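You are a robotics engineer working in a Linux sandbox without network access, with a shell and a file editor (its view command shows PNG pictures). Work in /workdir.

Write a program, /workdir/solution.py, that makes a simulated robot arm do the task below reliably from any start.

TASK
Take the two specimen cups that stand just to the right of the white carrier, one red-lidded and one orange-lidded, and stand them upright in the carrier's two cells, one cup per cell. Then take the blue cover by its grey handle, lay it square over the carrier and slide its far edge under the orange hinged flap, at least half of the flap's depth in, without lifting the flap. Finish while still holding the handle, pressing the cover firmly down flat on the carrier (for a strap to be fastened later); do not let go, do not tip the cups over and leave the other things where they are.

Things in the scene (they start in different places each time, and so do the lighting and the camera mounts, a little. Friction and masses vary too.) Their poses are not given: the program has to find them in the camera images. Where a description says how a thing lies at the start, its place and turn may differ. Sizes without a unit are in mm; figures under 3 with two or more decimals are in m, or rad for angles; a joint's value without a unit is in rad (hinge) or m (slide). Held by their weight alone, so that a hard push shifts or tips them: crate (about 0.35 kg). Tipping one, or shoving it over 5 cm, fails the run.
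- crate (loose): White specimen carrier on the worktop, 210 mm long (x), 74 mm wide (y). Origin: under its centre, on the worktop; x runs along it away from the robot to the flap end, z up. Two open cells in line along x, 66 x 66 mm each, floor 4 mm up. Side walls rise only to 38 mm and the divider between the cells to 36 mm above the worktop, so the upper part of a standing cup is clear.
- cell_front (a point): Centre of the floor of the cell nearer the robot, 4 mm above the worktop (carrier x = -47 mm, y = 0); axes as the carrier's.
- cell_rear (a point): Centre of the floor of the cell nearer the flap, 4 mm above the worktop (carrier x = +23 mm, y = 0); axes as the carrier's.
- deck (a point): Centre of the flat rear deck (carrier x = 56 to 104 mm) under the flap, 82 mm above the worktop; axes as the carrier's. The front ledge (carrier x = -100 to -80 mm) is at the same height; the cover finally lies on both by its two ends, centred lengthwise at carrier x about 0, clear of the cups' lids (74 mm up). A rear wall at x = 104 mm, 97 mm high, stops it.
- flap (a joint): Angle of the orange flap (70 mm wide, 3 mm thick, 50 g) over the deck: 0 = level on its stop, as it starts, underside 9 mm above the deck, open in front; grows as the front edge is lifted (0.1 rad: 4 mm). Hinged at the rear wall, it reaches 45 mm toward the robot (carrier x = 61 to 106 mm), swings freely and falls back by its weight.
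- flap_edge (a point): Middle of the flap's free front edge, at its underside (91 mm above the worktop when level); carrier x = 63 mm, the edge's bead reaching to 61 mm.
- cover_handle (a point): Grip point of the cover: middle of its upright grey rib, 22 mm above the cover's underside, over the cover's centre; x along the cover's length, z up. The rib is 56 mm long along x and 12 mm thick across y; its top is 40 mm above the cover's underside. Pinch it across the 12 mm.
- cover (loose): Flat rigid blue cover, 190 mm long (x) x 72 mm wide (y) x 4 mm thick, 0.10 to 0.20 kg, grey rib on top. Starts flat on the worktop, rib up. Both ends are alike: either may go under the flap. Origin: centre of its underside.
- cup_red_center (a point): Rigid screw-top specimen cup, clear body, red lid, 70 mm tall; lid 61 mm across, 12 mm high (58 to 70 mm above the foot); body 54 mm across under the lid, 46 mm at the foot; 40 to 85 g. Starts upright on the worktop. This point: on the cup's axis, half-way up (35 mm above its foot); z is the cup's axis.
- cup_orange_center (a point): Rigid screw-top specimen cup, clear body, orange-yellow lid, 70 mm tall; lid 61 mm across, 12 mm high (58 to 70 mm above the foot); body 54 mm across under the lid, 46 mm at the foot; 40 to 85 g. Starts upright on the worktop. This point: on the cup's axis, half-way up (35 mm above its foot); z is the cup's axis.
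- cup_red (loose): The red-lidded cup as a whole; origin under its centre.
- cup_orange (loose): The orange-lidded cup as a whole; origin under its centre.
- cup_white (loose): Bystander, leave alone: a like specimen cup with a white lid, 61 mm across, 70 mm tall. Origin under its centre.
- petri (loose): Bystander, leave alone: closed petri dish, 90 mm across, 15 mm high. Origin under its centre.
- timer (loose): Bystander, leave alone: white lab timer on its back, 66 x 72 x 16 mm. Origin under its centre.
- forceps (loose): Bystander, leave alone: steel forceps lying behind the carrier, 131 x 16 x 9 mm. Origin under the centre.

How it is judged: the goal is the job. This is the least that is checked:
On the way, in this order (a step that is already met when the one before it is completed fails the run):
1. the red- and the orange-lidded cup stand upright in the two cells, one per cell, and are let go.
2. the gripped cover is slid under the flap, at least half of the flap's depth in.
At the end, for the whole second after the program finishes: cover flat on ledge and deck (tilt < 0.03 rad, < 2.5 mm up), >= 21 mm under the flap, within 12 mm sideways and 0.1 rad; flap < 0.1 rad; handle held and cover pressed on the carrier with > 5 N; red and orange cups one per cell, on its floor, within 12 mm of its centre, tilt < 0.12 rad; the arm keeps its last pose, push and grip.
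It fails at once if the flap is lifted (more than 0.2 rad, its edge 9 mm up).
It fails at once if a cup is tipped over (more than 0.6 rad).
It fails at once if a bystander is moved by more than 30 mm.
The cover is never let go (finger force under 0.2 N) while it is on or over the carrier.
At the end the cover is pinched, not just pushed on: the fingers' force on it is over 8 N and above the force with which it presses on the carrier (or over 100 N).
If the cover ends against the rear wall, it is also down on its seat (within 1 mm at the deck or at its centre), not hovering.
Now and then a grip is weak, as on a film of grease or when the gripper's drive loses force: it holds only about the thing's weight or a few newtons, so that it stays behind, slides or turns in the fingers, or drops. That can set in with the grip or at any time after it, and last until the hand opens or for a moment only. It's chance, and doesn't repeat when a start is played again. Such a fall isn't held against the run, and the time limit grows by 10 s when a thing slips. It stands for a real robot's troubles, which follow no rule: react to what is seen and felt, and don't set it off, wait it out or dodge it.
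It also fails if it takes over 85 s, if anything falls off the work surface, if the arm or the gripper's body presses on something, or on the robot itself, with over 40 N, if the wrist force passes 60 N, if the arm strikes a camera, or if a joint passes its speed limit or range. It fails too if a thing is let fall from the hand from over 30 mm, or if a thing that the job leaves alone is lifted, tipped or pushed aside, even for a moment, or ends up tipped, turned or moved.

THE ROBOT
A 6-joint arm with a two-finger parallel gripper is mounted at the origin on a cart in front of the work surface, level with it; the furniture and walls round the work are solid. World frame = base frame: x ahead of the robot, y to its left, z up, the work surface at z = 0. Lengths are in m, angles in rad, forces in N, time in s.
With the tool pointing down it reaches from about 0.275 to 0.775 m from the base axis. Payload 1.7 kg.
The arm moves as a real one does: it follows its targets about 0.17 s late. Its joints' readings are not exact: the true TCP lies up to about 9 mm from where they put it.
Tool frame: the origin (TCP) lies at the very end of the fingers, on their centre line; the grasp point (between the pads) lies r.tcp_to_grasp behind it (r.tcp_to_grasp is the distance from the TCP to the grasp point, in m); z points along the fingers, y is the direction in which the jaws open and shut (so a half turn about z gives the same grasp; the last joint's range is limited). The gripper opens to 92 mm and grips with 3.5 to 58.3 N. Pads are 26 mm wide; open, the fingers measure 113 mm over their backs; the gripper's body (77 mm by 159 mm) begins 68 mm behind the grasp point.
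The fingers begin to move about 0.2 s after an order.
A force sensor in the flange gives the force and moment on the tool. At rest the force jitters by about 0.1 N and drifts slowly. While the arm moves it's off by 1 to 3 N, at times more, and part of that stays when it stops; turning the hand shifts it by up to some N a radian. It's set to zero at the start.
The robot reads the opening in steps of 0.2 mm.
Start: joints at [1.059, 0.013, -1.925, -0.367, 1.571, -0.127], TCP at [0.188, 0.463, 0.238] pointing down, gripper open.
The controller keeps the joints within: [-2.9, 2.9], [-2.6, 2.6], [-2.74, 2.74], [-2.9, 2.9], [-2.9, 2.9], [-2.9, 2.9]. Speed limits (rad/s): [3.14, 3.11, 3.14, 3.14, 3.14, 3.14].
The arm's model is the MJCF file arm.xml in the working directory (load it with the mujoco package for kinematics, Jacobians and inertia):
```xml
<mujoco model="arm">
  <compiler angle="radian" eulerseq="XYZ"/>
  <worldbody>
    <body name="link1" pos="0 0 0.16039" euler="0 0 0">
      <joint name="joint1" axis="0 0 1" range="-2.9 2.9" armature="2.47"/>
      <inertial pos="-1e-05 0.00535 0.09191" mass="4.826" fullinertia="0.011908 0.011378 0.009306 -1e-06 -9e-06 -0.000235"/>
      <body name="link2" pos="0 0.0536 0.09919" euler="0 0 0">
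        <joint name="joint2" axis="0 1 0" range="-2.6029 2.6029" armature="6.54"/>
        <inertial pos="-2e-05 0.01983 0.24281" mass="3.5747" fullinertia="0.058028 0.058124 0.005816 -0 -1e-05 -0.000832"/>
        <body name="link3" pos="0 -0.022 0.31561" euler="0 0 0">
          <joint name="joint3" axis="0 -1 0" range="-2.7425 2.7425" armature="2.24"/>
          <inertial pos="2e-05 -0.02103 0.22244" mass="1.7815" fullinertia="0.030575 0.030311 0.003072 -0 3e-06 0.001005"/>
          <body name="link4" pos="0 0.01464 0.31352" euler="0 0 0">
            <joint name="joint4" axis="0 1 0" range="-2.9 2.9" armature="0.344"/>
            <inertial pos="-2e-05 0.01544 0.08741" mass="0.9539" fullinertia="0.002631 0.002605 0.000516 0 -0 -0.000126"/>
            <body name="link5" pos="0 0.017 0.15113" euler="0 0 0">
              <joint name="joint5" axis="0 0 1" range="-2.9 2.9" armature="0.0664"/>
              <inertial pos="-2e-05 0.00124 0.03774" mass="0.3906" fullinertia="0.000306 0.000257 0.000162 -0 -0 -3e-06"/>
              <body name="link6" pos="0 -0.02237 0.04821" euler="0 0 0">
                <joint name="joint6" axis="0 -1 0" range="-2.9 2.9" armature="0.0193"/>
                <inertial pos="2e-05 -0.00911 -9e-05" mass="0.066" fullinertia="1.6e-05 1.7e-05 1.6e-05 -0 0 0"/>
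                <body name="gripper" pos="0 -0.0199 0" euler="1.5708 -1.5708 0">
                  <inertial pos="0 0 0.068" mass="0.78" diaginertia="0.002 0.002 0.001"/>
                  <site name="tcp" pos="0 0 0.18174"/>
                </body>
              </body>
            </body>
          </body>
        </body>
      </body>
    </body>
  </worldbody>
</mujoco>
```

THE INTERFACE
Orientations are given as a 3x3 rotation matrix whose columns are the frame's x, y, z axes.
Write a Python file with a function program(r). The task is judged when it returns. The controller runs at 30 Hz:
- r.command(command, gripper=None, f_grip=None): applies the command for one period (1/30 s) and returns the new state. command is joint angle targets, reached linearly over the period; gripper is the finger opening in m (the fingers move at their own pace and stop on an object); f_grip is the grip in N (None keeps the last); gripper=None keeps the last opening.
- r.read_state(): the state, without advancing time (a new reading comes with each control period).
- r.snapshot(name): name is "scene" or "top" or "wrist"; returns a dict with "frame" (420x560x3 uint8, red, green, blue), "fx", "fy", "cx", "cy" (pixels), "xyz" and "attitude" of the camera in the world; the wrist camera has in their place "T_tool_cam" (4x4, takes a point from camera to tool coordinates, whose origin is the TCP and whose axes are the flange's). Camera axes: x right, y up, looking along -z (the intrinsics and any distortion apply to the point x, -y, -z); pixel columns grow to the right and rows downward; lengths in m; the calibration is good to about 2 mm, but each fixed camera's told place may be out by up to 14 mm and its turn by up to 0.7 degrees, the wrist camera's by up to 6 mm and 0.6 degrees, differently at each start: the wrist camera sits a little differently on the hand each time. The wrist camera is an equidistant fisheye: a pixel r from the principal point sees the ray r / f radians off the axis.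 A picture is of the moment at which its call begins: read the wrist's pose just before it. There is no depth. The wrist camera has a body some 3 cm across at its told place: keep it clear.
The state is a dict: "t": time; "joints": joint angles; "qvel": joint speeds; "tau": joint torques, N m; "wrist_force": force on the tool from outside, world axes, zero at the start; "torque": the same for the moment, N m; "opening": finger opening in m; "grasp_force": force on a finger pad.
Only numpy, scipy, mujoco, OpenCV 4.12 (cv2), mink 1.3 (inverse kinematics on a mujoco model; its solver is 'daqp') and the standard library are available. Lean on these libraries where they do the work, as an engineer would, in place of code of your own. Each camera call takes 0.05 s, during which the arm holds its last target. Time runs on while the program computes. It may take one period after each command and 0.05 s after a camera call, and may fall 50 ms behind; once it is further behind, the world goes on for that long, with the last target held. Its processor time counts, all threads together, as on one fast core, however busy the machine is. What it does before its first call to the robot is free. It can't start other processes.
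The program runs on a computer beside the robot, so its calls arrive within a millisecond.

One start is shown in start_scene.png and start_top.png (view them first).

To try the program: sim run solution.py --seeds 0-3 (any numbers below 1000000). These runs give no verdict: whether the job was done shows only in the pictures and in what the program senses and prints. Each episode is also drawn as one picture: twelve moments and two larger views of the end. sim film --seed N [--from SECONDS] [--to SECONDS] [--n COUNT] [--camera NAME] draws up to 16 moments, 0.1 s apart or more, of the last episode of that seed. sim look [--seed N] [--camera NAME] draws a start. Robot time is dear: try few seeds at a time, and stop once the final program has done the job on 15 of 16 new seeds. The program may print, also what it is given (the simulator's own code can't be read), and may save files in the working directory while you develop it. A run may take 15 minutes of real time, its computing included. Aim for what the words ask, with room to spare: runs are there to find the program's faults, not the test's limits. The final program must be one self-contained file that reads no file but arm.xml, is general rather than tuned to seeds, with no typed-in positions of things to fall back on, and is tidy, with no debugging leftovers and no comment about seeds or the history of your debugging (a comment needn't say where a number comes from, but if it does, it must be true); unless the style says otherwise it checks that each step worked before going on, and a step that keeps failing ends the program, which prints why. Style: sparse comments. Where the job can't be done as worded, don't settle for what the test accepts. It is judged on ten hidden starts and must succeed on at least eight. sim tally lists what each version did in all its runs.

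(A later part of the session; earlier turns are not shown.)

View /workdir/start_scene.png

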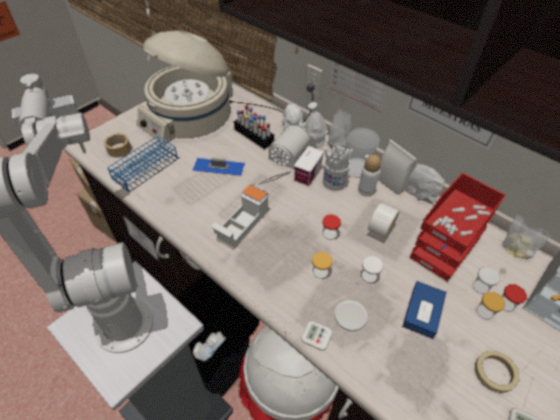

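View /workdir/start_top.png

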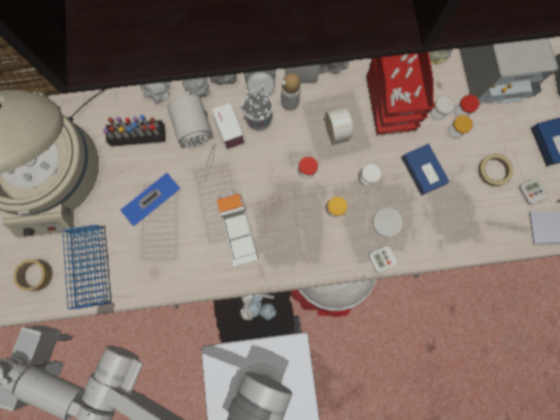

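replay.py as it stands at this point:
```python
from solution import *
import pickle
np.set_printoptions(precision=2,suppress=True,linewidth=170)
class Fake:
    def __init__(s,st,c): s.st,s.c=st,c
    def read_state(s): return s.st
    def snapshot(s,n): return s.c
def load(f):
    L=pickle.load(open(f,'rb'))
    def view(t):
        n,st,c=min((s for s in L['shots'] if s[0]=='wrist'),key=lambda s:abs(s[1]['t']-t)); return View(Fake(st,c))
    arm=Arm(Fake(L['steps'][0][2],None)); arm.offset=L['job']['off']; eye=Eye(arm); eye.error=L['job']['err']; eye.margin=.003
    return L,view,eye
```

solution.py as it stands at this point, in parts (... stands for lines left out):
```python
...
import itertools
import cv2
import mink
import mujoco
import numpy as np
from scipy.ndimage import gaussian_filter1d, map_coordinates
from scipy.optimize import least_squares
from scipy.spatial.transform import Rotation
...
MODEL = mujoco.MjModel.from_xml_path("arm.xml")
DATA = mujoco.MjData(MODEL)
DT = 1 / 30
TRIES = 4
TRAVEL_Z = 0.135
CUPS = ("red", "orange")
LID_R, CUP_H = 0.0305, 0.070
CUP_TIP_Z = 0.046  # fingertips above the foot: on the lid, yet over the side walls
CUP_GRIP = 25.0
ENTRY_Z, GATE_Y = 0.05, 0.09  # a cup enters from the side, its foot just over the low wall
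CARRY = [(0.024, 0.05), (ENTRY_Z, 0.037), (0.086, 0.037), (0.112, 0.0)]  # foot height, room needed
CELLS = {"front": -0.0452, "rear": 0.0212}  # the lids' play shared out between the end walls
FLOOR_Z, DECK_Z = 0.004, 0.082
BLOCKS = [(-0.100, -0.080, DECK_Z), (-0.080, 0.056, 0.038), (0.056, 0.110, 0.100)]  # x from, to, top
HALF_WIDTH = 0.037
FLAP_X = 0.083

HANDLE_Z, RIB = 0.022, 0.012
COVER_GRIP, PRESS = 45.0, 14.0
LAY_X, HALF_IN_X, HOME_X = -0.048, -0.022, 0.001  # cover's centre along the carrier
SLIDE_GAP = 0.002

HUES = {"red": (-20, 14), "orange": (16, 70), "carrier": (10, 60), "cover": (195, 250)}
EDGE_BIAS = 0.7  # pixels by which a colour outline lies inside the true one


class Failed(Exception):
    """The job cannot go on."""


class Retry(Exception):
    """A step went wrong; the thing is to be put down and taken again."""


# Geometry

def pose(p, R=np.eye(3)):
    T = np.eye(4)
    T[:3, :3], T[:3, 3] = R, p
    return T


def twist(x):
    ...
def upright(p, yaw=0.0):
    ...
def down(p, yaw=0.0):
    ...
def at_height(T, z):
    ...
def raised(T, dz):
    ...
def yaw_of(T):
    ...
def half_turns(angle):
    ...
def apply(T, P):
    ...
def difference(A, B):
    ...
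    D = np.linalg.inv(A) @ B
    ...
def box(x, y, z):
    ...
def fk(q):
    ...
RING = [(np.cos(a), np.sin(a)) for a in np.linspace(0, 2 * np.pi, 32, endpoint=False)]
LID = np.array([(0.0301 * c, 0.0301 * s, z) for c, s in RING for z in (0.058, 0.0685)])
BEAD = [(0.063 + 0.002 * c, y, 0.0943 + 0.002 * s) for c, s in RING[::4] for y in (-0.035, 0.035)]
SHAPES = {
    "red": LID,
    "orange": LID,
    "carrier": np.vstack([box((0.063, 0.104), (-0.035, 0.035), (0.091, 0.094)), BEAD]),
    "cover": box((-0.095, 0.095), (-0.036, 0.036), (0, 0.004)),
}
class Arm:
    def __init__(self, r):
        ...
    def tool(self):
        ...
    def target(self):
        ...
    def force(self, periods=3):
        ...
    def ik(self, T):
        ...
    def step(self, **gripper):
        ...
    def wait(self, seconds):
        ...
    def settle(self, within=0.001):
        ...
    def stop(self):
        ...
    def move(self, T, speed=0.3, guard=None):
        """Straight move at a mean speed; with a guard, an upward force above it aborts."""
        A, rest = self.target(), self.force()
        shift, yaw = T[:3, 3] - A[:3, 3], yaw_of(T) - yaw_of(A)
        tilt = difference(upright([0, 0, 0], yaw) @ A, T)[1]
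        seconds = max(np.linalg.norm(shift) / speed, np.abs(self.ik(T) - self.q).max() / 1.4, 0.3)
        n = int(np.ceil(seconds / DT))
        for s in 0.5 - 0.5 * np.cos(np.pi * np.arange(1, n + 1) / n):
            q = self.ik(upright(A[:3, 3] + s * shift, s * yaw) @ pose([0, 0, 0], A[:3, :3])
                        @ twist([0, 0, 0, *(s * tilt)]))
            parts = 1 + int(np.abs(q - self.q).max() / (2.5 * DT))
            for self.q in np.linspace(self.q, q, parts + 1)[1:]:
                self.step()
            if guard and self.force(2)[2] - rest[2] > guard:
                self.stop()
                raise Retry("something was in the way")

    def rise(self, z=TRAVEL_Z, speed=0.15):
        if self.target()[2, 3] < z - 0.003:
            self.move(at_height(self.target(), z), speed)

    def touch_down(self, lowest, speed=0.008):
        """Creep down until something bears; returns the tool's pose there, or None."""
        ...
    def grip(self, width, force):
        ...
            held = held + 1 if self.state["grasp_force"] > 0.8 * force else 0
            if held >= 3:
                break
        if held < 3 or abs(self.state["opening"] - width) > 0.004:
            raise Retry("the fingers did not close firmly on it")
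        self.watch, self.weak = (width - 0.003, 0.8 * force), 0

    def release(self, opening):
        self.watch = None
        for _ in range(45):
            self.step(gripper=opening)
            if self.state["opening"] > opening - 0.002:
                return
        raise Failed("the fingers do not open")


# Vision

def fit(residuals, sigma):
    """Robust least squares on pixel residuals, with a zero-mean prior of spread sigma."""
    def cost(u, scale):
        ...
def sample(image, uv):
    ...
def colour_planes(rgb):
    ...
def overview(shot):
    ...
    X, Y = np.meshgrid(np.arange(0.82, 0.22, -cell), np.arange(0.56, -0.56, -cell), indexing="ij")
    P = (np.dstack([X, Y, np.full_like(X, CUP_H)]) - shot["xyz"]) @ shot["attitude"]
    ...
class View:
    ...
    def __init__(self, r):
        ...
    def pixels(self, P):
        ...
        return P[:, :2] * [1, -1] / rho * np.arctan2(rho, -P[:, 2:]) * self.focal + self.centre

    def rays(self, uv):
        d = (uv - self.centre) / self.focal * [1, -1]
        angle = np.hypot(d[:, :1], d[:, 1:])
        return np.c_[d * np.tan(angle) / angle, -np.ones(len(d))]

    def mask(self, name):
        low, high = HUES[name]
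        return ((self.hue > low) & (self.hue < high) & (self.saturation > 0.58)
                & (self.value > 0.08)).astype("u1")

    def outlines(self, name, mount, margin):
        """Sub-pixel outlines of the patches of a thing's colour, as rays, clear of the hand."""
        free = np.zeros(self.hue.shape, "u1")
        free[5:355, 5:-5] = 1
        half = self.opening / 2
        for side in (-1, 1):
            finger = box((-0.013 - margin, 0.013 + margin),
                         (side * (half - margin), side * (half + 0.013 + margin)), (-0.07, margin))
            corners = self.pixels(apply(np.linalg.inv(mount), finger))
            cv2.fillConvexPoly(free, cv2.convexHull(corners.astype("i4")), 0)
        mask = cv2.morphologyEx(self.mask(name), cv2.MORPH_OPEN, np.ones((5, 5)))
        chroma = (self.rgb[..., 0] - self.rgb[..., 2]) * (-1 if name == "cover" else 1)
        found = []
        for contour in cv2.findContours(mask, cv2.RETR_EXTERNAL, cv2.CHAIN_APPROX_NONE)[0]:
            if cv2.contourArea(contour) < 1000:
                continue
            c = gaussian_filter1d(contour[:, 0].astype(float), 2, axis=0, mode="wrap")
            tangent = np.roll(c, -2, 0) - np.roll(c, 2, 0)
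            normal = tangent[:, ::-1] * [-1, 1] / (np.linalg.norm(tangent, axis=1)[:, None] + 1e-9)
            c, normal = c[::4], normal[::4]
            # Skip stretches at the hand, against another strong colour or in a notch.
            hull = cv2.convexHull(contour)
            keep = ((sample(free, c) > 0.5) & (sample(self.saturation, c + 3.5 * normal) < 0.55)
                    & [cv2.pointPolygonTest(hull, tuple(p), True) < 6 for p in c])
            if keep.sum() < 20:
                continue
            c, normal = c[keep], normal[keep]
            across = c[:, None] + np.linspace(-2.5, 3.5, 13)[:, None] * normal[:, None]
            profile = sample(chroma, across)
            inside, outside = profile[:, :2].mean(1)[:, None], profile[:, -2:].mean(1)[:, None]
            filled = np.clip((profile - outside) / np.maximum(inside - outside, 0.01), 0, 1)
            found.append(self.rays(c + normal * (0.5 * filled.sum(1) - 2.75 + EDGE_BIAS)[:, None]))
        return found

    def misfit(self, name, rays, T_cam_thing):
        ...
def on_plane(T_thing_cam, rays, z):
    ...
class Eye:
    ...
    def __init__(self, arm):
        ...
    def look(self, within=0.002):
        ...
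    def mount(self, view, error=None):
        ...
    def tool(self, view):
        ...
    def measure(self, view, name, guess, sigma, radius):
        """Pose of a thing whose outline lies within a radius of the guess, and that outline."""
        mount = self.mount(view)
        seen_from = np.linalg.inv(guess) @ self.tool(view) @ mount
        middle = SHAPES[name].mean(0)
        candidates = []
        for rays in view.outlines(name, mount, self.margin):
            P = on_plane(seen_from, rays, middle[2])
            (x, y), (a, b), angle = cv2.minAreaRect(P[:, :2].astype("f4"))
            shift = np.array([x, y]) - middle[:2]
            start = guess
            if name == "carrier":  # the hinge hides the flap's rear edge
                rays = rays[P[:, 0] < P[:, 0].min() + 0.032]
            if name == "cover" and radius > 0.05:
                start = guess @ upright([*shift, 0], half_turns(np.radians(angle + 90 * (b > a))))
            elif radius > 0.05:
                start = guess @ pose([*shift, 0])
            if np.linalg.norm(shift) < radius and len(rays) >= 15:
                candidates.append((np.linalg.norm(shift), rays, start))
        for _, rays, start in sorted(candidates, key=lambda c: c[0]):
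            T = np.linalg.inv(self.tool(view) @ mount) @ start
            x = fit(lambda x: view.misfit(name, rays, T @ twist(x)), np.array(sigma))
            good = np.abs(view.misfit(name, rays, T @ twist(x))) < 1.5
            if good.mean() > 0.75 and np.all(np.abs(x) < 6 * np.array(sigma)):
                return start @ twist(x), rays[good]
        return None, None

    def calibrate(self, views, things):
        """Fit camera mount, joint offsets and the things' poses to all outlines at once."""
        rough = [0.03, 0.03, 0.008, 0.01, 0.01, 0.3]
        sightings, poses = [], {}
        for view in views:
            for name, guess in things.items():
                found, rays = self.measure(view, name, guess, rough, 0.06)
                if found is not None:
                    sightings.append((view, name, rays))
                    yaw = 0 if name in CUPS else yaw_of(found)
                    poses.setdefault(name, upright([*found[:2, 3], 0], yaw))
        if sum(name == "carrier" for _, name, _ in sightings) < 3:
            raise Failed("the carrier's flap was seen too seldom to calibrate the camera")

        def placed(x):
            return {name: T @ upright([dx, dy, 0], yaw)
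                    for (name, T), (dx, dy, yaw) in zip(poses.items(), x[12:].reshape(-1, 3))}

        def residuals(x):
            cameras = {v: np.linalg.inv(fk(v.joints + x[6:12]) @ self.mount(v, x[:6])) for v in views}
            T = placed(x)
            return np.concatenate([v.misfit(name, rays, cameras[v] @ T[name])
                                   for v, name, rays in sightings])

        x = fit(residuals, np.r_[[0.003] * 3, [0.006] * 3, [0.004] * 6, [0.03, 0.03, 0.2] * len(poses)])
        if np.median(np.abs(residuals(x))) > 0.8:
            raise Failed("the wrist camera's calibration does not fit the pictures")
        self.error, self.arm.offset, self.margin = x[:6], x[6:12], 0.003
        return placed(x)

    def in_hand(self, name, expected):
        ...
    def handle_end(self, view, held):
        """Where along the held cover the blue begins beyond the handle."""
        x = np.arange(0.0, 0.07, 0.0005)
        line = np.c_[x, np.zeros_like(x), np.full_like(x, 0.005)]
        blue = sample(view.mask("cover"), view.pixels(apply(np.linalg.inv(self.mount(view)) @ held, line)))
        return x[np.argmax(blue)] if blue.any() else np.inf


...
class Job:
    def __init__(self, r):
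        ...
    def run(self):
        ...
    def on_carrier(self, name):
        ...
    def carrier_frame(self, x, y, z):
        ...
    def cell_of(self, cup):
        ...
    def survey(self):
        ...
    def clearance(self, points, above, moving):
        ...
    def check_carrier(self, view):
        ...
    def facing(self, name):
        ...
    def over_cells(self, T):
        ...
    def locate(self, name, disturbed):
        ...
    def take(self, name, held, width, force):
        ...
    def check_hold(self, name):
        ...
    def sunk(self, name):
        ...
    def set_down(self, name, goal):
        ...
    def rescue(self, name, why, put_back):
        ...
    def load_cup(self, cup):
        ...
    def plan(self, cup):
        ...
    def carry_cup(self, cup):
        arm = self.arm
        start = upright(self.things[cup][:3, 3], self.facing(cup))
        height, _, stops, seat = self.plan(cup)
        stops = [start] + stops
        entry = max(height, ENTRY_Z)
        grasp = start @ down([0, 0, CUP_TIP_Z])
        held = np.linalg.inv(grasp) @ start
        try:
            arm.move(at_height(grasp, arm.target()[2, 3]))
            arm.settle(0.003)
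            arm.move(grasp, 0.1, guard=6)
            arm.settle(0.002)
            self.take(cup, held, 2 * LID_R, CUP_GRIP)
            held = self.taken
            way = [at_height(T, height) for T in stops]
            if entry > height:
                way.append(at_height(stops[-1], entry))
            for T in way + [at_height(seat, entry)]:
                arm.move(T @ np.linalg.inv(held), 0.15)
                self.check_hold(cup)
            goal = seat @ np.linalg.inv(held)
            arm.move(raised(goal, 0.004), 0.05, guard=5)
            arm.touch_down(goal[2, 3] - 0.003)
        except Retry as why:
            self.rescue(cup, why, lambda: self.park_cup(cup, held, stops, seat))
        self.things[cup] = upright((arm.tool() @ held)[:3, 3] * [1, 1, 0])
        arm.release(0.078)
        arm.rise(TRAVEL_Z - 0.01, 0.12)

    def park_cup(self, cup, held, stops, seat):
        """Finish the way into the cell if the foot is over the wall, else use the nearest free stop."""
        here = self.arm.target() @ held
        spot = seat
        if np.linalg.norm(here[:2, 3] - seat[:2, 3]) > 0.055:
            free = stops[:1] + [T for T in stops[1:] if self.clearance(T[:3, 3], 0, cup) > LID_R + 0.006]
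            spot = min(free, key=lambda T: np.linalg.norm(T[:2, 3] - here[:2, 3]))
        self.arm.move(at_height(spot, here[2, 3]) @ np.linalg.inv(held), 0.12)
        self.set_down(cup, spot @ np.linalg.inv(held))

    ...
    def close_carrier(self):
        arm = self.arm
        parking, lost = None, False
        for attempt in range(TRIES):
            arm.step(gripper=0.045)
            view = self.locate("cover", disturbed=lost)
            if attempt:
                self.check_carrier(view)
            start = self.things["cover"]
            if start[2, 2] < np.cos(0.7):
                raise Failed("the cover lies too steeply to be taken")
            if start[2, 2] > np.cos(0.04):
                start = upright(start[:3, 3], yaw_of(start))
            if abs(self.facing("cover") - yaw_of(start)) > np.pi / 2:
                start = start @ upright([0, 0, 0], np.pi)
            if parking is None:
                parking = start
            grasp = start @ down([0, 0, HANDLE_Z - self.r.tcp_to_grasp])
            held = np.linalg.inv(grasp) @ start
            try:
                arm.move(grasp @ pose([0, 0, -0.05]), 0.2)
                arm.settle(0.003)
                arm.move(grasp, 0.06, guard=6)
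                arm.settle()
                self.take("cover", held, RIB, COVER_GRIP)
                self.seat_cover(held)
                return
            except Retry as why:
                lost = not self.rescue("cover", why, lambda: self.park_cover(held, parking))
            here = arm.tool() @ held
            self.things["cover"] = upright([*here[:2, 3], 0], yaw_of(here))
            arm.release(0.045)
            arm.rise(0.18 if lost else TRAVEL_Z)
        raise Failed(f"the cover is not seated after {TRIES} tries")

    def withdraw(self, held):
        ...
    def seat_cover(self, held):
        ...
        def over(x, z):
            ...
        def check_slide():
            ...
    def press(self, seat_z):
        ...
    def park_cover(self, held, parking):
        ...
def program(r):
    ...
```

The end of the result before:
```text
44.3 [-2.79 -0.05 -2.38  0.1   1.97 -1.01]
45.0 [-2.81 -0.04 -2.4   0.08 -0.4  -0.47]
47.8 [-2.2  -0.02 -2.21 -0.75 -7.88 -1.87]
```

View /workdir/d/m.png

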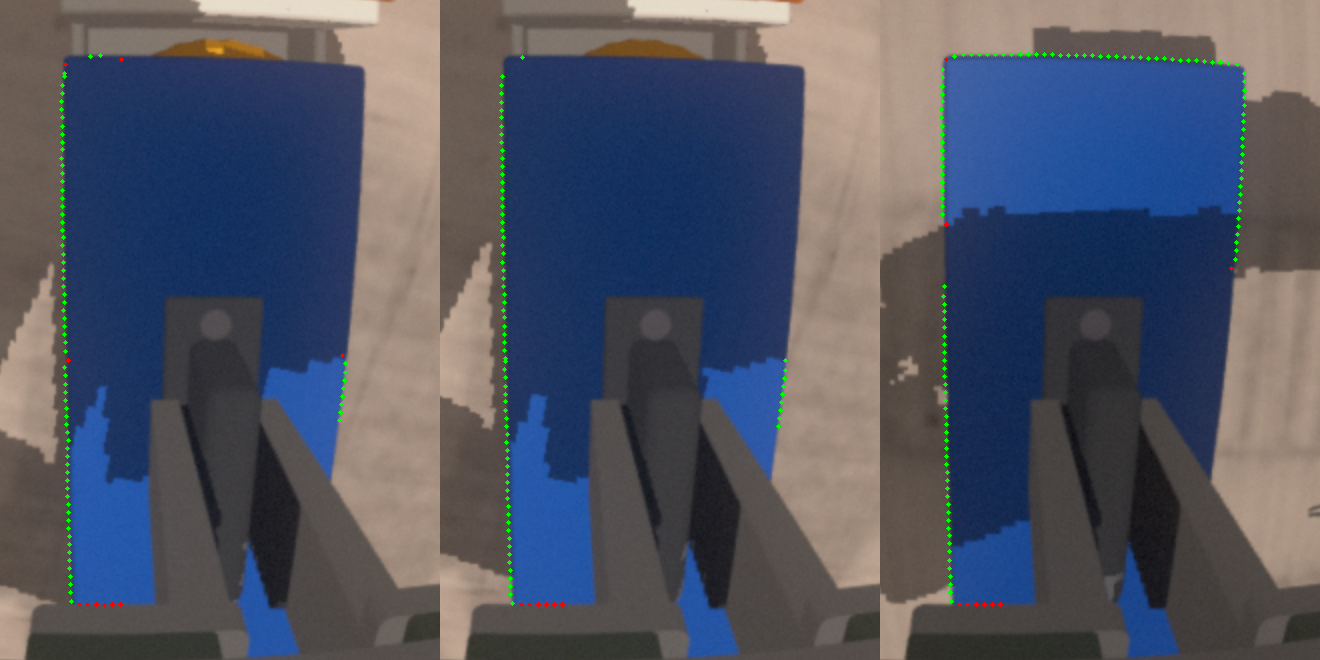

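```bash
cd /workdir; python3 - <<'E'
from replay import *
import glob
for f in sorted(glob.glob('d/r_*.pkl')):
    L,view,eye=load(f); out={k:[] for k in('cover','red','orange','table','floor')}
    for n,st,c in L['shots']:
        if n!='wrist': continue
        v=View(Fake(st,c)); S=cv2.blur(v.saturation,(3,3))
        for k,(lo,hi),th in (('cover',(195,250),.28),('red',(-20,14),.42),('orange',(16,70),.42)):
            m=((v.hue>lo)&(v.hue<hi)&(v.saturation>th)).astype('u1'); m=cv2.erode(m,np.ones((9,9)))
            n_,lab,stt,ce=cv2.connectedComponentsWithStats(m)
            for i in range(1,n_):
                if 1500<stt[i,4]<40000 and 220<ce[i,0]<400 and 60<ce[i,1]<330 and np.median(S[lab==i])>.55: out[k].append(np.percentile(S[lab==i],1))
        m=(S<.42)&(v.hue>5)&(v.hue<70)&(v.value>.15); out['table'].append(np.percentile(v.saturation[m],99))
        m=(v.hue>-5)&(v.hue<14)&(S>.33)&(S<.6); m[:250]=0
        if m.sum()>5000: out['floor'].append(np.percentile(v.saturation[m],[50,99]))
    print(f[-10:],{k:round(float(min(out[k])),2) for k in('cover','red','orange')},'table99 %.2f'%max(out['table']),np.max(out['floor'],0) if out['floor'] else '')
E
```

```text
170893.pkl {'cover': 0.54, 'red': 0.78, 'orange': 0.78} table99 0.33 [0.49 0.54]
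171222.pkl {'cover': 0.81, 'red': 0.88, 'orange': 0.92} table99 0.41 [0.42 0.48]
317718.pkl {'cover': 0.76, 'red': 0.9, 'orange': 0.92} table99 0.39 [0.45 0.52]
319931.pkl {'cover': 0.69, 'red': 0.8, 'orange': 0.79} table99 0.36 [0.34 0.39]
332085.pkl {'cover': 0.66, 'red': 0.77, 'orange': 0.87} table99 0.41 [0.44 0.49]
446568.pkl {'cover': 0.71, 'red': 0.8, 'orange': 0.86} table99 0.39 [0.36 0.5 ]
447243.pkl {'cover': 0.79, 'red': 0.9, 'orange': 0.88} table99 0.41 [0.39 0.45]
447594.pkl {'cover': 0.74, 'red': 0.76, 'orange': 0.85} table99 0.36 
448043.pkl {'cover': 0.77, 'red': 0.84, 'orange': 0.87} table99 0.41 [0.37 0.44]
520953.pkl {'cover': 0.68, 'red': 0.88, 'orange': 0.89} table99 0.31 [0.49 0.54]
529227.pkl {'cover': 0.58, 'red': 0.73, 'orange': 0.72} table99 0.40 [0.37 0.44]
780201.pkl {'cover': 0.83, 'red': 0.84, 'orange': 0.98} table99 0.39 [0.45 1.  ]
819828.pkl {'cover': 0.73, 'red': 0.87, 'orange': 0.86} table99 0.41 [0.38 0.48]
897043.pkl {'cover': 0.64, 'red': 0.75, 'orange': 0.83} table99 0.43 [0.42 0.47]
085562.pkl {'cover': 0.79, 'red': 0.81, 'orange': 0.88} table99 0.41 [0.39 0.45]
197134.pkl {'cover': 0.47, 'red': 0.65, 'orange': 0.68} table99 0.29 [0.46 0.51]
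326949.pkl {'cover': 0.67, 'red': 0.77, 'orange': 0.7} table99 0.36 [0.35 0.41]
```

```bash
cd /workdir; python3 - <<'E'
s=open('solution.py').read()
def rep(a,b):
    global s
    assert s.count(a)==1,a
    s=s.replace(a,b)
rep("""EDGE_BIAS =""","""SATURATIONS = (0.58, 0.45, 0.33)  # glare pales the colours, so several thresholds are tried
EDGE_BIAS =""")
rep("""    def mask(self, name):
        low, high = HUES[name]
        return ((self.hue > low) & (self.hue < high) & (self.saturation > 0.58)
""","""    def mask(self, name, saturation):
        low, high = HUES[name]
        return ((self.hue > low) & (self.hue < high) & (self.saturation > saturation)
""")
a=s.index("        for side in (-1, 1):"); b=s.index("            if cv2.contourArea(contour) < 1000")
s=s[:a]+'''        for side, (width, z) in itertools.product((-1, 1), [(0.013, (-0.07, margin)), (0.04, (-0.09, -0.07))]):
            part = box((-0.013 - margin, 0.013 + margin), (side * (half - margin), side * (half + width + margin)), z)
            corners = self.pixels(apply(np.linalg.inv(mount), part))
            cv2.fillConvexPoly(free, cv2.convexHull(corners.astype("i4")), 0)
        contours = []
        for saturation in SATURATIONS[1:] if name == "cover" else SATURATIONS[:2]:
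            mask = cv2.morphologyEx(self.mask(name, saturation), cv2.MORPH_OPEN, np.ones((5, 5)))
            contours += cv2.findContours(mask, cv2.RETR_EXTERNAL, cv2.CHAIN_APPROX_NONE)[0]
        chroma = (self.rgb[..., 0] - self.rgb[..., 2]) * (-1 if name == "cover" else 1)
        found = []
        for contour in contours:
'''+s[b:]
rep("""        candidates = []
""","""        to_camera = np.linalg.inv(self.tool(view) @ mount)
        best, outline = None, []
""")
a=s.index("            if np.linalg.norm(shift) < radius and"); b=s.index("    def calibrate(")
s=s[:a]+'''            if np.linalg.norm(shift) > radius or len(rays) < max(15, 1.1 * len(outline)):
                continue
            T = to_camera @ start
            x = fit(lambda x: view.misfit(name, rays, T @ twist(x)), np.array(sigma))
            good = np.abs(view.misfit(name, rays, T @ twist(x))) < 1.5
            if good.mean() > 0.75 and good.sum() > len(outline) and np.all(np.abs(x) < 6 * np.array(sigma)):
                best, outline = start @ twist(x), rays[good]
        return best, outline

'''+s[b:]
rep("""        blue = sample(view.mask("cover"), view.pixels(apply(np.linalg.inv(self.mount(view)) @ held, line)))
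""","""        pixels = view.pixels(apply(np.linalg.inv(self.mount(view)) @ held, line))
        blue = sample(view.mask("cover", SATURATIONS[-1]), pixels)
""")
rep("""    def release(self, opening):
        self.watch = None
        for _ in range(45):
            self.step(gripper=opening)
            if self.state["opening"] > opening - 0.002:
                return
        raise Failed("the fingers do not open")
""","""    def release(self, opening, z):
        \"\"\"Open and rise to a height; an empty hand rises first, clear of what it lost.\"\"\"
        empty = self.state["grasp_force"] < 0.2
        self.watch = None
        if empty:
            self.rise(z, 0.12)
        for _ in range(45):
            self.step(gripper=opening)
            if self.state["opening"] > opening - 0.002:
                self.rise(z, 0.12)
                return
        raise Failed("the fingers do not open")
""")
rep("""        arm.release(0.078)
        arm.rise(TRAVEL_Z - 0.01, 0.12)
""","""        arm.release(0.078, TRAVEL_Z - 0.01)
""")
rep("""            arm.release(0.045)
            arm.rise(0.18 if lost else TRAVEL_Z)
""","""            arm.release(0.045, 0.18 if lost else TRAVEL_Z)
""")
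rep("def rise(self, z=TRAVEL_Z, speed=0.15)","def rise(self, z, speed=0.15)")
open('solution.py','w').write(s)
E
python3 - <<'E'
from replay import *
import glob,time
L,view,eye=load('d/r_1799215197134.pkl')
for t in (44.3,45.0,47.8):
    v=view(t); eye.look=lambda:v; e=np.linalg.inv(down([0,0,.0105])); o=eye.in_hand('cover',e); print(t,np.r_[difference(e,o)]*1e3)
for f in sorted(glob.glob('d/r_*.pkl')):
    L,view,eye=load(f); R={'cover':[],'cup':[]}
    sh=[View(Fake(st,c)) for n,st,c in L['shots'] if n=='wrist']
    e2=Eye(Arm(Fake(L['steps'][0][2],None))); t=time.time(); th=e2.calibrate(sh[:5],overview(L['shots'][0][2])[0]); t=time.time()-t
    he=[]
    for v,(n,st,c) in zip(sh,L['shots'][1:]):
        if st['grasp_force']<20: continue
        eye.look=lambda:v
        if st['opening']<.02:
            e=np.linalg.inv(down([0,0,.0105])); he.append(eye.handle_end(v,e))
            if (np.linalg.inv(th['carrier'])@eye.tool(v))[0,3]>-.03 and eye.tool(v)[2,3]>.09: continue
            o=eye.in_hand('cover',e); R['cover'].append(np.r_[difference(e,o)]*1e3 if o is not None else [np.nan]*6)
        else:
            e=np.linalg.inv(down([0,0,.046])); o=[x for x in (eye.in_hand(c,e) for c in CUPS) if x is not None]
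            R['cup'].append(difference(e,o[0])[0]*1e3 if o else [np.nan]*3)
    print(f[-10:],'%.2fs'%t,np.abs(e2.error-eye.error)[:3]*1e3,(th['carrier']-L['job']['things']['carrier'])[:2,3]*1e3,'cup',np.ptp(R['cup'],axis=0),'cover',np.ptp(R['cover'],axis=0) if R['cover'] else '',he and np.ptp(he))
E
```

```text
44.3 [ -2.07   0.03  -2.29  -0.28 -11.36  -2.13]
45.0 [ -2.07   0.05  -2.29  -0.22 -11.06  -1.98]
47.8 [ -2.18   0.06  -2.46  -0.84 -12.11  -2.92]
170893.pkl 0.20s [0.46 0.13 0.89] [0.33 0.3 ] cup [0.29 0.14 0.69] cover [0.28 0.05 0.51 0.82 2.86 0.5 ] 0.0
171222.pkl 0.26s [0.67 0.46 0.16] [-0.53  0.06] cup [0.13 0.17 0.38] cover [ 0.47  0.08  0.61  0.43 14.85  0.76] 0.0005000000000000004
317718.pkl 0.21s [0.07 0.06 0.2 ] [-0.32  0.54] cup [0.09 0.11 0.23] cover [0.04 0.01 0.12 0.32 1.38 0.21] 0.0005000000000000004
319931.pkl 0.19s [0.35 0.16 0.31] [0.3  0.13] cup [0.19 0.14 0.46] cover [0.1  0.02 0.14 0.87 3.69 0.14] 0.0005000000000000004
332085.pkl 0.26s [0.   0.   0.01] [-0.  0.] cup [0.46 0.13 1.04] cover [0.08 0.09 0.06 0.89 3.38 0.83] 0.0
446568.pkl 0.20s [0.   0.05 0.02] [-0.03 -0.02] cup [0.16 0.18 0.65] cover [0.1  0.03 0.12 0.98 2.87 0.27] 0.0
447243.pkl 0.30s [0.03 0.04 0.05] [-0.01 -0.05] cup [0.33 0.14 0.76] cover [0.08 0.04 0.09 0.53 3.42 0.79] 0.0
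447594.pkl 0.28s [0.01 0.01 0.01] [ 0.   -0.02] cup [0.24 0.12 0.5 ] cover [0.05 0.03 0.03 0.98 3.92 0.92] 0.0005000000000000004
448043.pkl 0.21s [0.01 0.01 0.04] [-0.01 -0.02] cup [0.07 0.06 0.12] cover [0.08 0.03 0.1  0.94 1.6  0.34] 0.0
520953.pkl 0.17s [0.06 0.02 0.03] [-0.07 -0.04] cup [0.2  0.16 0.43] cover [0.07 0.03 0.27 0.14 4.94 0.24] 0.0
529227.pkl 0.17s [0.01 0.03 0.07] [-0.19 -0.04] cup [0.45 0.16 6.67] cover [0.09 0.05 0.13 0.66 1.56 0.99] 0.0
780201.pkl 0.20s [0.03 0.03 0.01] [-0.03 -0.01] cup [0.43 0.37 1.09] cover [0.13 0.11 1.1  0.62 2.91 0.47] 0.0
819828.pkl 0.15s [0.01 0.02 0.01] [-0.02 -0.01] cup [0.04 0.02 0.07] cover  []
897043.pkl 0.22s [0.08 0.01 0.04] [-0.08  0.02] cup [0.25 0.13 0.74] cover [0.06 0.03 0.2  0.41 3.22 0.35] 0.0
085562.pkl 0.31s [0.03 0.04 0.05] [-0.01 -0.05] cup [0.31 0.09 1.  ] cover [0.07 0.06 0.83 0.51 5.62 1.27] 0.0005000000000000004
197134.pkl 0.17s [0.09 0.17 0.97] [-0.13 -0.  ] cup [0.33 0.28 0.89] cover [ 2.21  0.16  2.41  2.99 18.11  2.06] 0.001999999999999995
326949.pkl 0.30s [0.06 0.03 0.16] [-0.12 -0.08] cup [0.64 0.18 1.83] cover [0.55 0.03 0.64 0.68 5.24 0.38] 0.016499999999999997
```

```bash
cd /workdir; python3 - <<'E'
s=open('solution.py').read()
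def rep(a,b):
    global s
    assert s.count(a)==1,a
    s=s.replace(a,b)
rep('''# Geometry
''','''class Blocked(Retry):
    """A guarded move met something."""


# Geometry
''')
rep('raise Retry("something was in the way")','raise Blocked("something was in the way")')
rep("""        entry = max(height, ENTRY_Z)
""","""        way = [at_height(T, height) for T in stops]
        if height < ENTRY_Z:
            way.append(at_height(stops[-1], ENTRY_Z))
        way.append(at_height(seat, way[-1][2, 3]))
""")
rep("""            way = [at_height(T, height) for T in stops]
            if entry > height:
                way.append(at_height(stops[-1], entry))
            for T in way + [at_height(seat, entry)]:
""","""            for T in way:
""")
rep("""            self.rescue(cup, why, lambda: self.park_cup(cup, held, stops, seat))
""","""            way_back = way[::-1] if isinstance(why, Blocked) else []
            self.rescue(cup, why, lambda: self.park_cup(cup, held, way_back, stops, seat))
""")
rep("def park_cup(self, cup, held, stops, seat)","def park_cup(self, cup, held, way_back, stops, seat)")
rep("""        here = self.arm.target() @ held
        spot = seat
""","""        for T in way_back:
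            self.arm.move(T @ np.linalg.inv(held), 0.1)
        here = self.arm.target() @ held
        spot = seat
""")
rep("""            if start[2, 2] > np.cos(0.04):
""","""            flat = start[2, 2] > np.cos(0.04)
            if flat:
""")
rep("""                self.seat_cover(held)
""","""                held = held if flat else self.taken
                self.seat_cover(held)
""")
rep("""        for side, (width, z) in itertools.product((-1, 1), [(0.013, (-0.07, margin)), (0.04, (-0.09, -0.07))]):
            part = box((-0.013 - margin, 0.013 + margin), (side * (half - margin), side * (half + width + margin)), z)
""","""        finger, bracket = (0.013, (-0.07, margin)), (0.04, (-0.09, -0.07))
        for side, (width, z) in itertools.product((-1, 1), (finger, bracket)):
            y = side * (half - margin), side * (half + width + margin)
            part = box((-0.013 - margin, 0.013 + margin), y, z)
""")
open('solution.py','w').write(s)
E
sed -n '/^class Eye/,$p' solution.py; awk 'length>110' solution.py
```

```bash
cd /workdir; sim run solution.py --seeds 100-107
```

```text
class Eye:
    """The wrist camera and its calibration."""

    def __init__(self, arm):
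        self.arm = arm
        self.error = np.zeros(6)
        self.margin = 0.008

    def look(self, within=0.002):
        self.arm.settle(within)
        return View(self.arm.r)

    def mount(self, view, error=None):
        error = self.error if error is None else error
        return pose(error[:3]) @ view.told_mount @ twist([0, 0, 0, *error[3:]])

    def tool(self, view):
        return fk(view.joints + self.arm.offset)

    def measure(self, view, name, guess, sigma, radius):
        """Pose of a thing whose outline lies within a radius of the guess, and that outline."""
        mount = self.mount(view)
        seen_from = np.linalg.inv(guess) @ self.tool(view) @ mount
        middle = SHAPES[name].mean(0)
        to_camera = np.linalg.inv(self.tool(view) @ mount)
        best, outline = None, []
        for rays in view.outlines(name, mount, self.margin):
            P = on_plane(seen_from, rays, middle[2])
            (x, y), (a, b), angle = cv2.minAreaRect(P[:, :2].astype("f4"))
            shift = np.array([x, y]) - middle[:2]
            start = guess
            if name == "carrier":  # the hinge hides the flap's rear edge
                rays = rays[P[:, 0] < P[:, 0].min() + 0.032]
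            if name == "cover" and radius > 0.05:
                start = guess @ upright([*shift, 0], half_turns(np.radians(angle + 90 * (b > a))))
            elif radius > 0.05:
                start = guess @ pose([*shift, 0])
            if np.linalg.norm(shift) > radius or len(rays) < max(15, 1.1 * len(outline)):
                continue
            T = to_camera @ start
            x = fit(lambda x: view.misfit(name, rays, T @ twist(x)), np.array(sigma))
            good = np.abs(view.misfit(name, rays, T @ twist(x))) < 1.5
            if good.mean() > 0.75 and good.sum() > len(outline) and np.all(np.abs(x) < 6 * np.array(sigma)):
                best, outline = start @ twist(x), rays[good]
        return best, outline

    def calibrate(self, views, things):
        """Fit camera mount, joint offsets and the things' poses to all outlines at once."""
        rough = [0.03, 0.03, 0.008, 0.01, 0.01, 0.3]
        sightings, poses = [], {}
        for view in views:
            for name, guess in things.items():
                found, rays = self.measure(view, name, guess, rough, 0.06)
                if found is not None:
                    sightings.append((view, name, rays))
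                    yaw = 0 if name in CUPS else yaw_of(found)
                    poses.setdefault(name, upright([*found[:2, 3], 0], yaw))
        if sum(name == "carrier" for _, name, _ in sightings) < 3:
            raise Failed("the carrier's flap was seen too seldom to calibrate the camera")

        def placed(x):
            return {name: T @ upright([dx, dy, 0], yaw)
                    for (name, T), (dx, dy, yaw) in zip(poses.items(), x[12:].reshape(-1, 3))}

        def residuals(x):
            cameras = {v: np.linalg.inv(fk(v.joints + x[6:12]) @ self.mount(v, x[:6])) for v in views}
            T = placed(x)
            return np.concatenate([v.misfit(name, rays, cameras[v] @ T[name])
                                   for v, name, rays in sightings])

        x = fit(residuals, np.r_[[0.003] * 3, [0.006] * 3, [0.004] * 6, [0.03, 0.03, 0.2] * len(poses)])
        if np.median(np.abs(residuals(x))) > 0.8:
            raise Failed("the wrist camera's calibration does not fit the pictures")
        self.error, self.arm.offset, self.margin = x[:6], x[6:12], 0.003
        return placed(x)

    def in_hand(self, name, expected):
        """Pose of the held thing in the tool frame, or None if it is not about as expected."""
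        view = self.look()
        tool = self.tool(view)
        turn = [1e-4] * 3 if name in CUPS else [0.01, 0.05, 0.03]
        found, _ = self.measure(view, name, tool @ expected, [0.008] * 3 + turn, 0.05)
        return None if found is None else np.linalg.inv(tool) @ found

    def handle_end(self, view, held):
        """Where along the held cover the blue begins beyond the handle."""
        x = np.arange(0.0, 0.07, 0.0005)
        line = np.c_[x, np.zeros_like(x), np.full_like(x, 0.005)]
        pixels = view.pixels(apply(np.linalg.inv(self.mount(view)) @ held, line))
        blue = sample(view.mask("cover", SATURATIONS[-1]), pixels)
        return x[np.argmax(blue)] if blue.any() else np.inf


# The job

class Job:
    def __init__(self, r):
        self.r = r
        self.arm = Arm(r)
        self.eye = Eye(self.arm)
        self.things = {}
        self.other_cups = []
        self.taken = None  # the held thing's pose in the hand, as seen when it was gripped

    def run(self):
        self.survey()
        for cup in sorted(CUPS, key=lambda cup: self.plan(cup)[:2]):
            self.load_cup(cup)
        if {self.cell_of(cup) for cup in CUPS} != set(CELLS):
            raise Failed("the cups do not stand one in each cell")
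        self.close_carrier()

    def on_carrier(self, name):
        return apply(np.linalg.inv(self.things["carrier"]), self.things[name][:3, 3])

    def carrier_frame(self, x, y, z):
        return self.things["carrier"] @ pose([x, y, z])

    def cell_of(self, cup):
        x, y, z = self.on_carrier(cup)
        for cell, centre in CELLS.items():
            if np.hypot(x - centre, y) < 0.008 and abs(z - FLOOR_Z) < 0.005:
                return cell
        return None

    def survey(self):
        for _ in range(TRIES):
            rough, discs = overview(self.r.snapshot("top"))
            if len(rough) == len(SHAPES):
                break
        else:
            raise Failed(f"the top camera does not show {sorted(set(SHAPES) - set(rough))}")
        flap = rough["carrier"] @ pose([FLAP_X, 0, 0])
        stations = [down([*rough["cover"][:2, 3], 0.17], 1.0)]
        for yaw, back, z, pitch in [(1.2, 0.04, 0.17, 0), (-1.2, 0.04, 0.17, 0),
                                    (0, 0.12, 0.16, 0.35), (0, 0.07, TRAVEL_Z, 0)]:
            stations.append(flap @ down([0, 0, z], yaw) @ twist([-back, 0.015, 0, 0, pitch, 0]))
        views = []
        for T in stations:
            self.arm.move(T, 0.35)
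            views.append(self.eye.look())
        exact = self.eye.calibrate(views, rough)
        shift = (exact["carrier"] @ pose([FLAP_X, 0, 0]) - flap)[:3, 3]
        self.things = {name: pose(shift) @ T for name, T in rough.items()} | exact
        to_carrier = np.linalg.inv(self.things["carrier"])
        for disc in discs + shift[:2]:
            x, y, _ = apply(to_carrier, [*disc, 0])
            if abs(y) > 0.06 or abs(x) > 0.13:
                self.other_cups.append(disc)

    def clearance(self, points, above, moving):
        """Least distance in plan from the points to anything taller than a height."""
        points = np.atleast_2d(points)
        x, y, _ = apply(np.linalg.inv(self.things["carrier"]), points).T
        gaps = [np.hypot(np.maximum(np.maximum(x0 - x, x - x1), 0), np.maximum(np.abs(y) - HALF_WIDTH, 0))
                for x0, x1, top in BLOCKS if top > above]
        if above < CUP_H + FLOOR_Z:
            cups = self.other_cups + [self.things[cup][:2, 3] for cup in CUPS if cup != moving]
            gaps += [np.linalg.norm(points[:, :2] - cup, axis=1) - LID_R for cup in cups]
        return np.min(gaps) if gaps else np.inf

    def check_carrier(self, view):
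        """Update the carrier's pose; returns how far it had moved, or None if it was not seen."""
        before = self.things["carrier"]
        found, _ = self.eye.measure(view, "carrier", before, [0.01, 0.01, 3e-4, 1e-4, 1e-4, 0.05], 0.05)
        if found is None:
            return None
        flap = [FLAP_X, 0, 0]
        moved = np.linalg.norm(apply(found, flap) - apply(before, flap))
        if moved > 0.0015 or abs(yaw_of(found) - yaw_of(before)) > 0.015:
            self.things["carrier"] = found
        return moved

    def facing(self, name):
        """Yaw of the hand for taking a thing."""
        ahead = yaw_of(self.things["carrier"])
        if name == "cover":
            return ahead + half_turns(yaw_of(self.things[name]) - ahead)
        if self.over_cells(self.things[name]):
            return ahead
        fingers = box((-0.013, 0, 0.013), (-0.053, -0.041, 0.041, 0.053), (0,))
        place = self.things[name][:3, 3]
        return max(ahead + np.array(sorted(np.linspace(-1.5, 1.5, 21), key=abs)), key=lambda yaw: min(
            0.015, self.clearance(apply(upright(place, yaw), fingers), CUP_TIP_Z - 0.005, name)))

    def over_cells(self, T):
        x, y, _ = apply(np.linalg.inv(self.things["carrier"]), T[:3, 3])
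        return abs(y) < HALF_WIDTH and BLOCKS[1][0] < x < BLOCKS[1][1]

    def locate(self, name, disturbed):
        """Hover over a thing and measure its pose, from higher up if it is not found at once."""
        searches = [(TRAVEL_Z, 0.12), (0.24, 0.3), (TRAVEL_Z + 0.02, 0.12), (0.2, 0.2)] * 2
        for z, radius in searches[1:] if disturbed and name == "cover" else searches:
            guess = self.things[name]
            tilt = 0.2 if disturbed and name == "cover" else 1e-4
            spin = 1e-4 if name in CUPS else 0.2
            sigma = [0.02, 0.02, 0.03 if disturbed else 0.001, tilt, tilt, spin]
            self.arm.move(down([*guess[:2, 3], z + max(guess[2, 3] - 0.02, 0)], self.facing(name)))
            view = self.eye.look()
            found, _ = self.eye.measure(view, name, guess, sigma, radius)
            if found is None:
                disturbed = True
                continue
            self.things[name] = found
            if z < 0.2 and np.linalg.norm(found[:2, 3] - guess[:2, 3]) < 0.03:
                return view
        raise Failed(f"cannot find the {name}" + " cup upright" * (name in CUPS))

    def take(self, name, held, width, force):
        self.taken = None
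        self.arm.grip(width, force)
        self.taken = self.eye.in_hand(name, held)
        if self.taken is None:
            raise Retry("it is not between the fingers")

    def check_hold(self, name):
        now = self.eye.in_hand(name, self.taken)
        if now is None:
            raise Retry("it is no longer in the hand")
        shift, turn = difference(self.taken, now)
        if np.linalg.norm(shift) > 0.0025 or np.linalg.norm(turn) > 0.015:
            raise Retry("it moved in the fingers")

    def sunk(self, name):
        """How far the held thing has slid down in the fingers; taken to be far if it is not seen."""
        now = self.eye.in_hand(name, self.taken)
        return 0.02 if now is None else max(-difference(self.taken, now)[0][2], 0)

    def set_down(self, name, goal):
        arm = self.arm
        near = raised(goal, self.sunk(name) + 0.005)
        if arm.target()[2, 3] > near[2, 3]:
            arm.move(near, 0.08)
        arm.touch_down(goal[2, 3] - 0.003, 0.012)

    def rescue(self, name, why, put_back):
        """Put down what is still in the hand, however weak the grip; returns whether that worked."""
        print(f"{name}: {why}")
        if not self.arm.watch or self.taken is None:
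            return False
        self.arm.watch = (self.arm.watch[0] / 2, 0)
        try:
            put_back()
        except Retry:
            print(f"{name}: it fell from the hand")
            return False
        return True

    # Cups

    def load_cup(self, cup):
        for attempt in range(TRIES + 1):
            self.arm.step(gripper=0.082)
            view = self.locate(cup, disturbed=attempt > 0)
            if attempt:
                self.check_carrier(view)
            if self.cell_of(cup):
                return
            if attempt < TRIES:
                self.carry_cup(cup)
        raise Failed(f"the {cup} cup is not in its cell after {TRIES} tries")

    def plan(self, cup):
        """Carrying height, length, stops and seat of the lowest way into a free cell.

        A cup that slips from a low carry stays upright.
        """
        start = self.things[cup]
        ways = []
        for cell in sorted(set(CELLS) - {self.cell_of(other) for other in CUPS if other != cup}):
            seat = self.carrier_frame(CELLS[cell], 0, FLOOR_Z)
            height, stops = ENTRY_Z, []
            if not self.over_cells(start):
                gate = self.carrier_frame(CELLS[cell], np.copysign(GATE_Y, self.on_carrier(cup)[1]), 0)
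                path = np.linspace(start[:3, 3], gate[:3, 3], 40)
                height = next(z for z, room in CARRY if self.clearance(path, z - 0.011, cup) >= room)
                stops = [gate]
            ways.append((height, np.linalg.norm(seat[:2, 3] - start[:2, 3]), stops, seat))
        return min(ways, key=lambda way: way[:2])

    def carry_cup(self, cup):
        arm = self.arm
        start = upright(self.things[cup][:3, 3], self.facing(cup))
        height, _, stops, seat = self.plan(cup)
        stops = [start] + stops
        way = [at_height(T, height) for T in stops]
        if height < ENTRY_Z:
            way.append(at_height(stops[-1], ENTRY_Z))
        way.append(at_height(seat, way[-1][2, 3]))
        grasp = start @ down([0, 0, CUP_TIP_Z])
        held = np.linalg.inv(grasp) @ start
        try:
            arm.move(at_height(grasp, arm.target()[2, 3]))
            arm.settle(0.003)
            arm.move(grasp, 0.1, guard=6)
            arm.settle(0.002)
            self.take(cup, held, 2 * LID_R, CUP_GRIP)
            held = self.taken
            for T in way:
                arm.move(T @ np.linalg.inv(held), 0.15)
                self.check_hold(cup)
            goal = seat @ np.linalg.inv(held)
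            arm.move(raised(goal, 0.004), 0.05, guard=5)
            arm.touch_down(goal[2, 3] - 0.003)
        except Retry as why:
            way_back = way[::-1] if isinstance(why, Blocked) else []
            self.rescue(cup, why, lambda: self.park_cup(cup, held, way_back, stops, seat))
        self.things[cup] = upright((arm.tool() @ held)[:3, 3] * [1, 1, 0])
        arm.release(0.078, TRAVEL_Z - 0.01)

    def park_cup(self, cup, held, way_back, stops, seat):
        """Finish the way into the cell if the foot is over the wall, else use the nearest free stop."""
        for T in way_back:
            self.arm.move(T @ np.linalg.inv(held), 0.1)
        here = self.arm.target() @ held
        spot = seat
        if np.linalg.norm(here[:2, 3] - seat[:2, 3]) > 0.055:
            free = stops[:1] + [T for T in stops[1:] if self.clearance(T[:3, 3], 0, cup) > LID_R + 0.006]
            spot = min(free, key=lambda T: np.linalg.norm(T[:2, 3] - here[:2, 3]))
        self.arm.move(at_height(spot, here[2, 3]) @ np.linalg.inv(held), 0.12)
        self.set_down(cup, spot @ np.linalg.inv(held))

    # Cover

    def close_carrier(self):
        arm = self.arm
        parking, lost = None, False
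        for attempt in range(TRIES):
            arm.step(gripper=0.045)
            view = self.locate("cover", disturbed=lost)
            if attempt:
                self.check_carrier(view)
            start = self.things["cover"]
            if start[2, 2] < np.cos(0.7):
                raise Failed("the cover lies too steeply to be taken")
            flat = start[2, 2] > np.cos(0.04)
            if flat:
                start = upright(start[:3, 3], yaw_of(start))
            if abs(self.facing("cover") - yaw_of(start)) > np.pi / 2:
                start = start @ upright([0, 0, 0], np.pi)
            if parking is None:
                parking = start
            grasp = start @ down([0, 0, HANDLE_Z - self.r.tcp_to_grasp])
            held = np.linalg.inv(grasp) @ start
            try:
                arm.move(grasp @ pose([0, 0, -0.05]), 0.2)
                arm.settle(0.003)
                arm.move(grasp, 0.06, guard=6)
                arm.settle()
                self.take("cover", held, RIB, COVER_GRIP)
                held = held if flat else self.taken
                self.seat_cover(held)
                return
            except Retry as why:
                lost = not self.rescue("cover", why, lambda: self.park_cover(held, parking))
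            here = arm.tool() @ held
            self.things["cover"] = upright([*here[:2, 3], 0], yaw_of(here))
            arm.release(0.045, 0.18 if lost else TRAVEL_Z)
        raise Failed(f"the cover is not seated after {TRIES} tries")

    def withdraw(self, held):
        """Pull the cover back along the carrier if its end may be under the flap."""
        arm = self.arm
        here = np.linalg.inv(self.things["carrier"]) @ arm.target() @ held
        x, y, z = here[:3, 3]
        if abs(y) < 0.04 and x > LAY_X + 0.005 and abs(z - DECK_Z) < 0.01:
            for x in (x, LAY_X):
                back = pose([x, y, DECK_Z + SLIDE_GAP], here[:3, :3])
                arm.move(self.things["carrier"] @ back @ np.linalg.inv(held), 0.04)
            arm.settle()

    def seat_cover(self, held):
        arm, eye = self.arm, self.eye
        handle_end = eye.handle_end(View(self.r), held)

        def over(x, z):
            return self.carrier_frame(x, 0, DECK_Z + z) @ np.linalg.inv(held)

        self.withdraw(held)
        arm.move(raised(arm.target(), 0.02), 0.06)
        self.check_hold("cover")
        arm.rise(over(0, 0.028)[2, 3])
        arm.move(at_height(over(LAY_X, 0), arm.target()[2, 3]), 0.2)
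        self.check_hold("cover")
        arm.move(over(LAY_X, 0.004), 0.05, guard=5)
        contact = arm.touch_down(over(LAY_X, -0.004)[2, 3], 0.005)
        if contact is None:
            raise Retry("it did not meet the ledge")
        glide = contact[2, 3] - over(LAY_X, 0)[2, 3] + SLIDE_GAP
        # The joints stick after a contact: free them before coming near the flap.
        arm.move(over(LAY_X - 0.004, glide + 0.004))
        arm.settle()
        arm.move(over(LAY_X + 0.004, glide), 0.015)
        arm.settle(0.0005)
        self.check_hold("cover")

        def check_slide():
            view = eye.look()
            moved = self.check_carrier(view)
            if moved is None or moved > 0.004:
                raise Retry("it caught on the carrier or its flap")
            if abs(eye.handle_end(view, held) - handle_end) > 0.004:
                raise Retry("it slid along in the fingers")

        for x in (HALF_IN_X, HOME_X):
            arm.move(over(x, glide), 0.03)
            check_slide()
        self.press(over(HOME_X, glide - SLIDE_GAP)[2, 3])
        check_slide()

    def press(self, seat_z):
        arm = self.arm
        arm.wait(0.2)
        T, rest = arm.target(), arm.force(6)[2]
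        steady = 0
        for _ in range(round(6 / DT)):
            error = PRESS - (arm.force(2)[2] - rest)
            T = raised(T, -np.clip(0.0003 * error, -0.005, 0.005) * DT)
            if T[2, 3] < seat_z - 0.012:
                break
            arm.q = arm.ik(T)
            arm.step()
            steady = steady + 1 if abs(error) < 2 else 0
            if steady > 0.7 / DT:
                if arm.tool()[2, 3] > seat_z + 0.0015:
                    raise Retry("it does not lie down on its seat")
                return
        raise Retry("it does not bear a steady press")

    def park_cover(self, held, parking):
        """Take the cover off the carrier and lay it on the worktop; the hand stays shut."""
        arm = self.arm
        goal = parking @ np.linalg.inv(held)
        self.withdraw(held)
        if np.linalg.norm(arm.target()[:2, 3] - goal[:2, 3]) > 0.01:
            arm.rise(DECK_Z + 0.04 + self.sunk("cover"), 0.05)
            arm.move(at_height(goal, arm.target()[2, 3]), 0.17)
        self.set_down("cover", goal)


def program(r):
    try:
        Job(r).run()
        print("Done: both cups are in and the cover is pressed down under the flap.")
    except Failed as why:
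        print(f"Stopped: {why}")
```

```text
seed 100: ran (44.81 s, 0.19 s of it while the program computed)
  peaks (forces smoothed over 0.04 s; joint_speed as a share of its limit): {'wrist_N': 13.12, 'joint_speed': 0.68}
  printed:
    Done: both cups are in and the cover is pressed down under the flap.
seed 101: ran (54.33 s, 0.12 s of it while the program computed)
  peaks (forces smoothed over 0.04 s; joint_speed as a share of its limit): {'wrist_N': 12.26, 'joint_speed': 0.68}
  printed:
    orange: the grip went slack
    Done: both cups are in and the cover is pressed down under the flap.
seed 102: ran (45.87 s, 0.18 s of it while the program computed)
  peaks (forces smoothed over 0.04 s; joint_speed as a share of its limit): {'wrist_N': 13.98, 'joint_speed': 0.68}
  printed:
    Done: both cups are in and the cover is pressed down under the flap.
seed 103: ran (94.81 s, 0.19 s of it while the program computed)
  peaks (forces smoothed over 0.04 s; joint_speed as a share of its limit): {'wrist_N': 12.75, 'joint_speed': 0.68}
  printed:
    cover: it slid along in the fingers
    cover: the grip went slack
    cover: it slid along in the fingers
    cover: it slid along in the fingers
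    Stopped: the cover is not seated after 4 tries
seed 104: ran (46.04 s, 0.14 s of it while the program computed)
  peaks (forces smoothed over 0.04 s; joint_speed as a share of its limit): {'wrist_N': 12.15, 'joint_speed': 0.69}
  printed:
    Done: both cups are in and the cover is pressed down under the flap.
seed 105: ran (51.07 s, 0.13 s of it while the program computed)
  peaks (forces smoothed over 0.04 s; joint_speed as a share of its limit): {'wrist_N': 12.66, 'joint_speed': 0.69}
  printed:
    red: the grip went slack
    Done: both cups are in and the cover is pressed down under the flap.
seed 106: ran (45.84 s, 0.12 s of it while the program computed)
  peaks (forces smoothed over 0.04 s; joint_speed as a share of its limit): {'wrist_N': 13.79, 'joint_speed': 0.69}
  printed:
    Done: both cups are in and the cover is pressed down under the flap.
seed 107: ran (45.39 s, 0.16 s of it while the program computed)
  peaks (forces smoothed over 0.04 s; joint_speed as a share of its limit): {'wrist_N': 14.68, 'joint_speed': 0.68}
  printed:
    Done: both cups are in and the cover is pressed down under the flap.
seed 100 drawn, picture: /workdir/pics/film_30_100.png
seed 101 drawn, picture: /workdir/pics/film_30_101.png
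seed 102 drawn, picture: /workdir/pics/film_30_102.png
seed 103 drawn, picture: /workdir/pics/film_30_103.png
seed 104 drawn, picture: /workdir/pics/film_30_104.png
seed 105 drawn, picture: /workdir/pics/film_30_105.png
seed 106 drawn, picture: /workdir/pics/film_30_106.png
seed 107 drawn, picture: /workdir/pics/film_30_107.png
8 run
```

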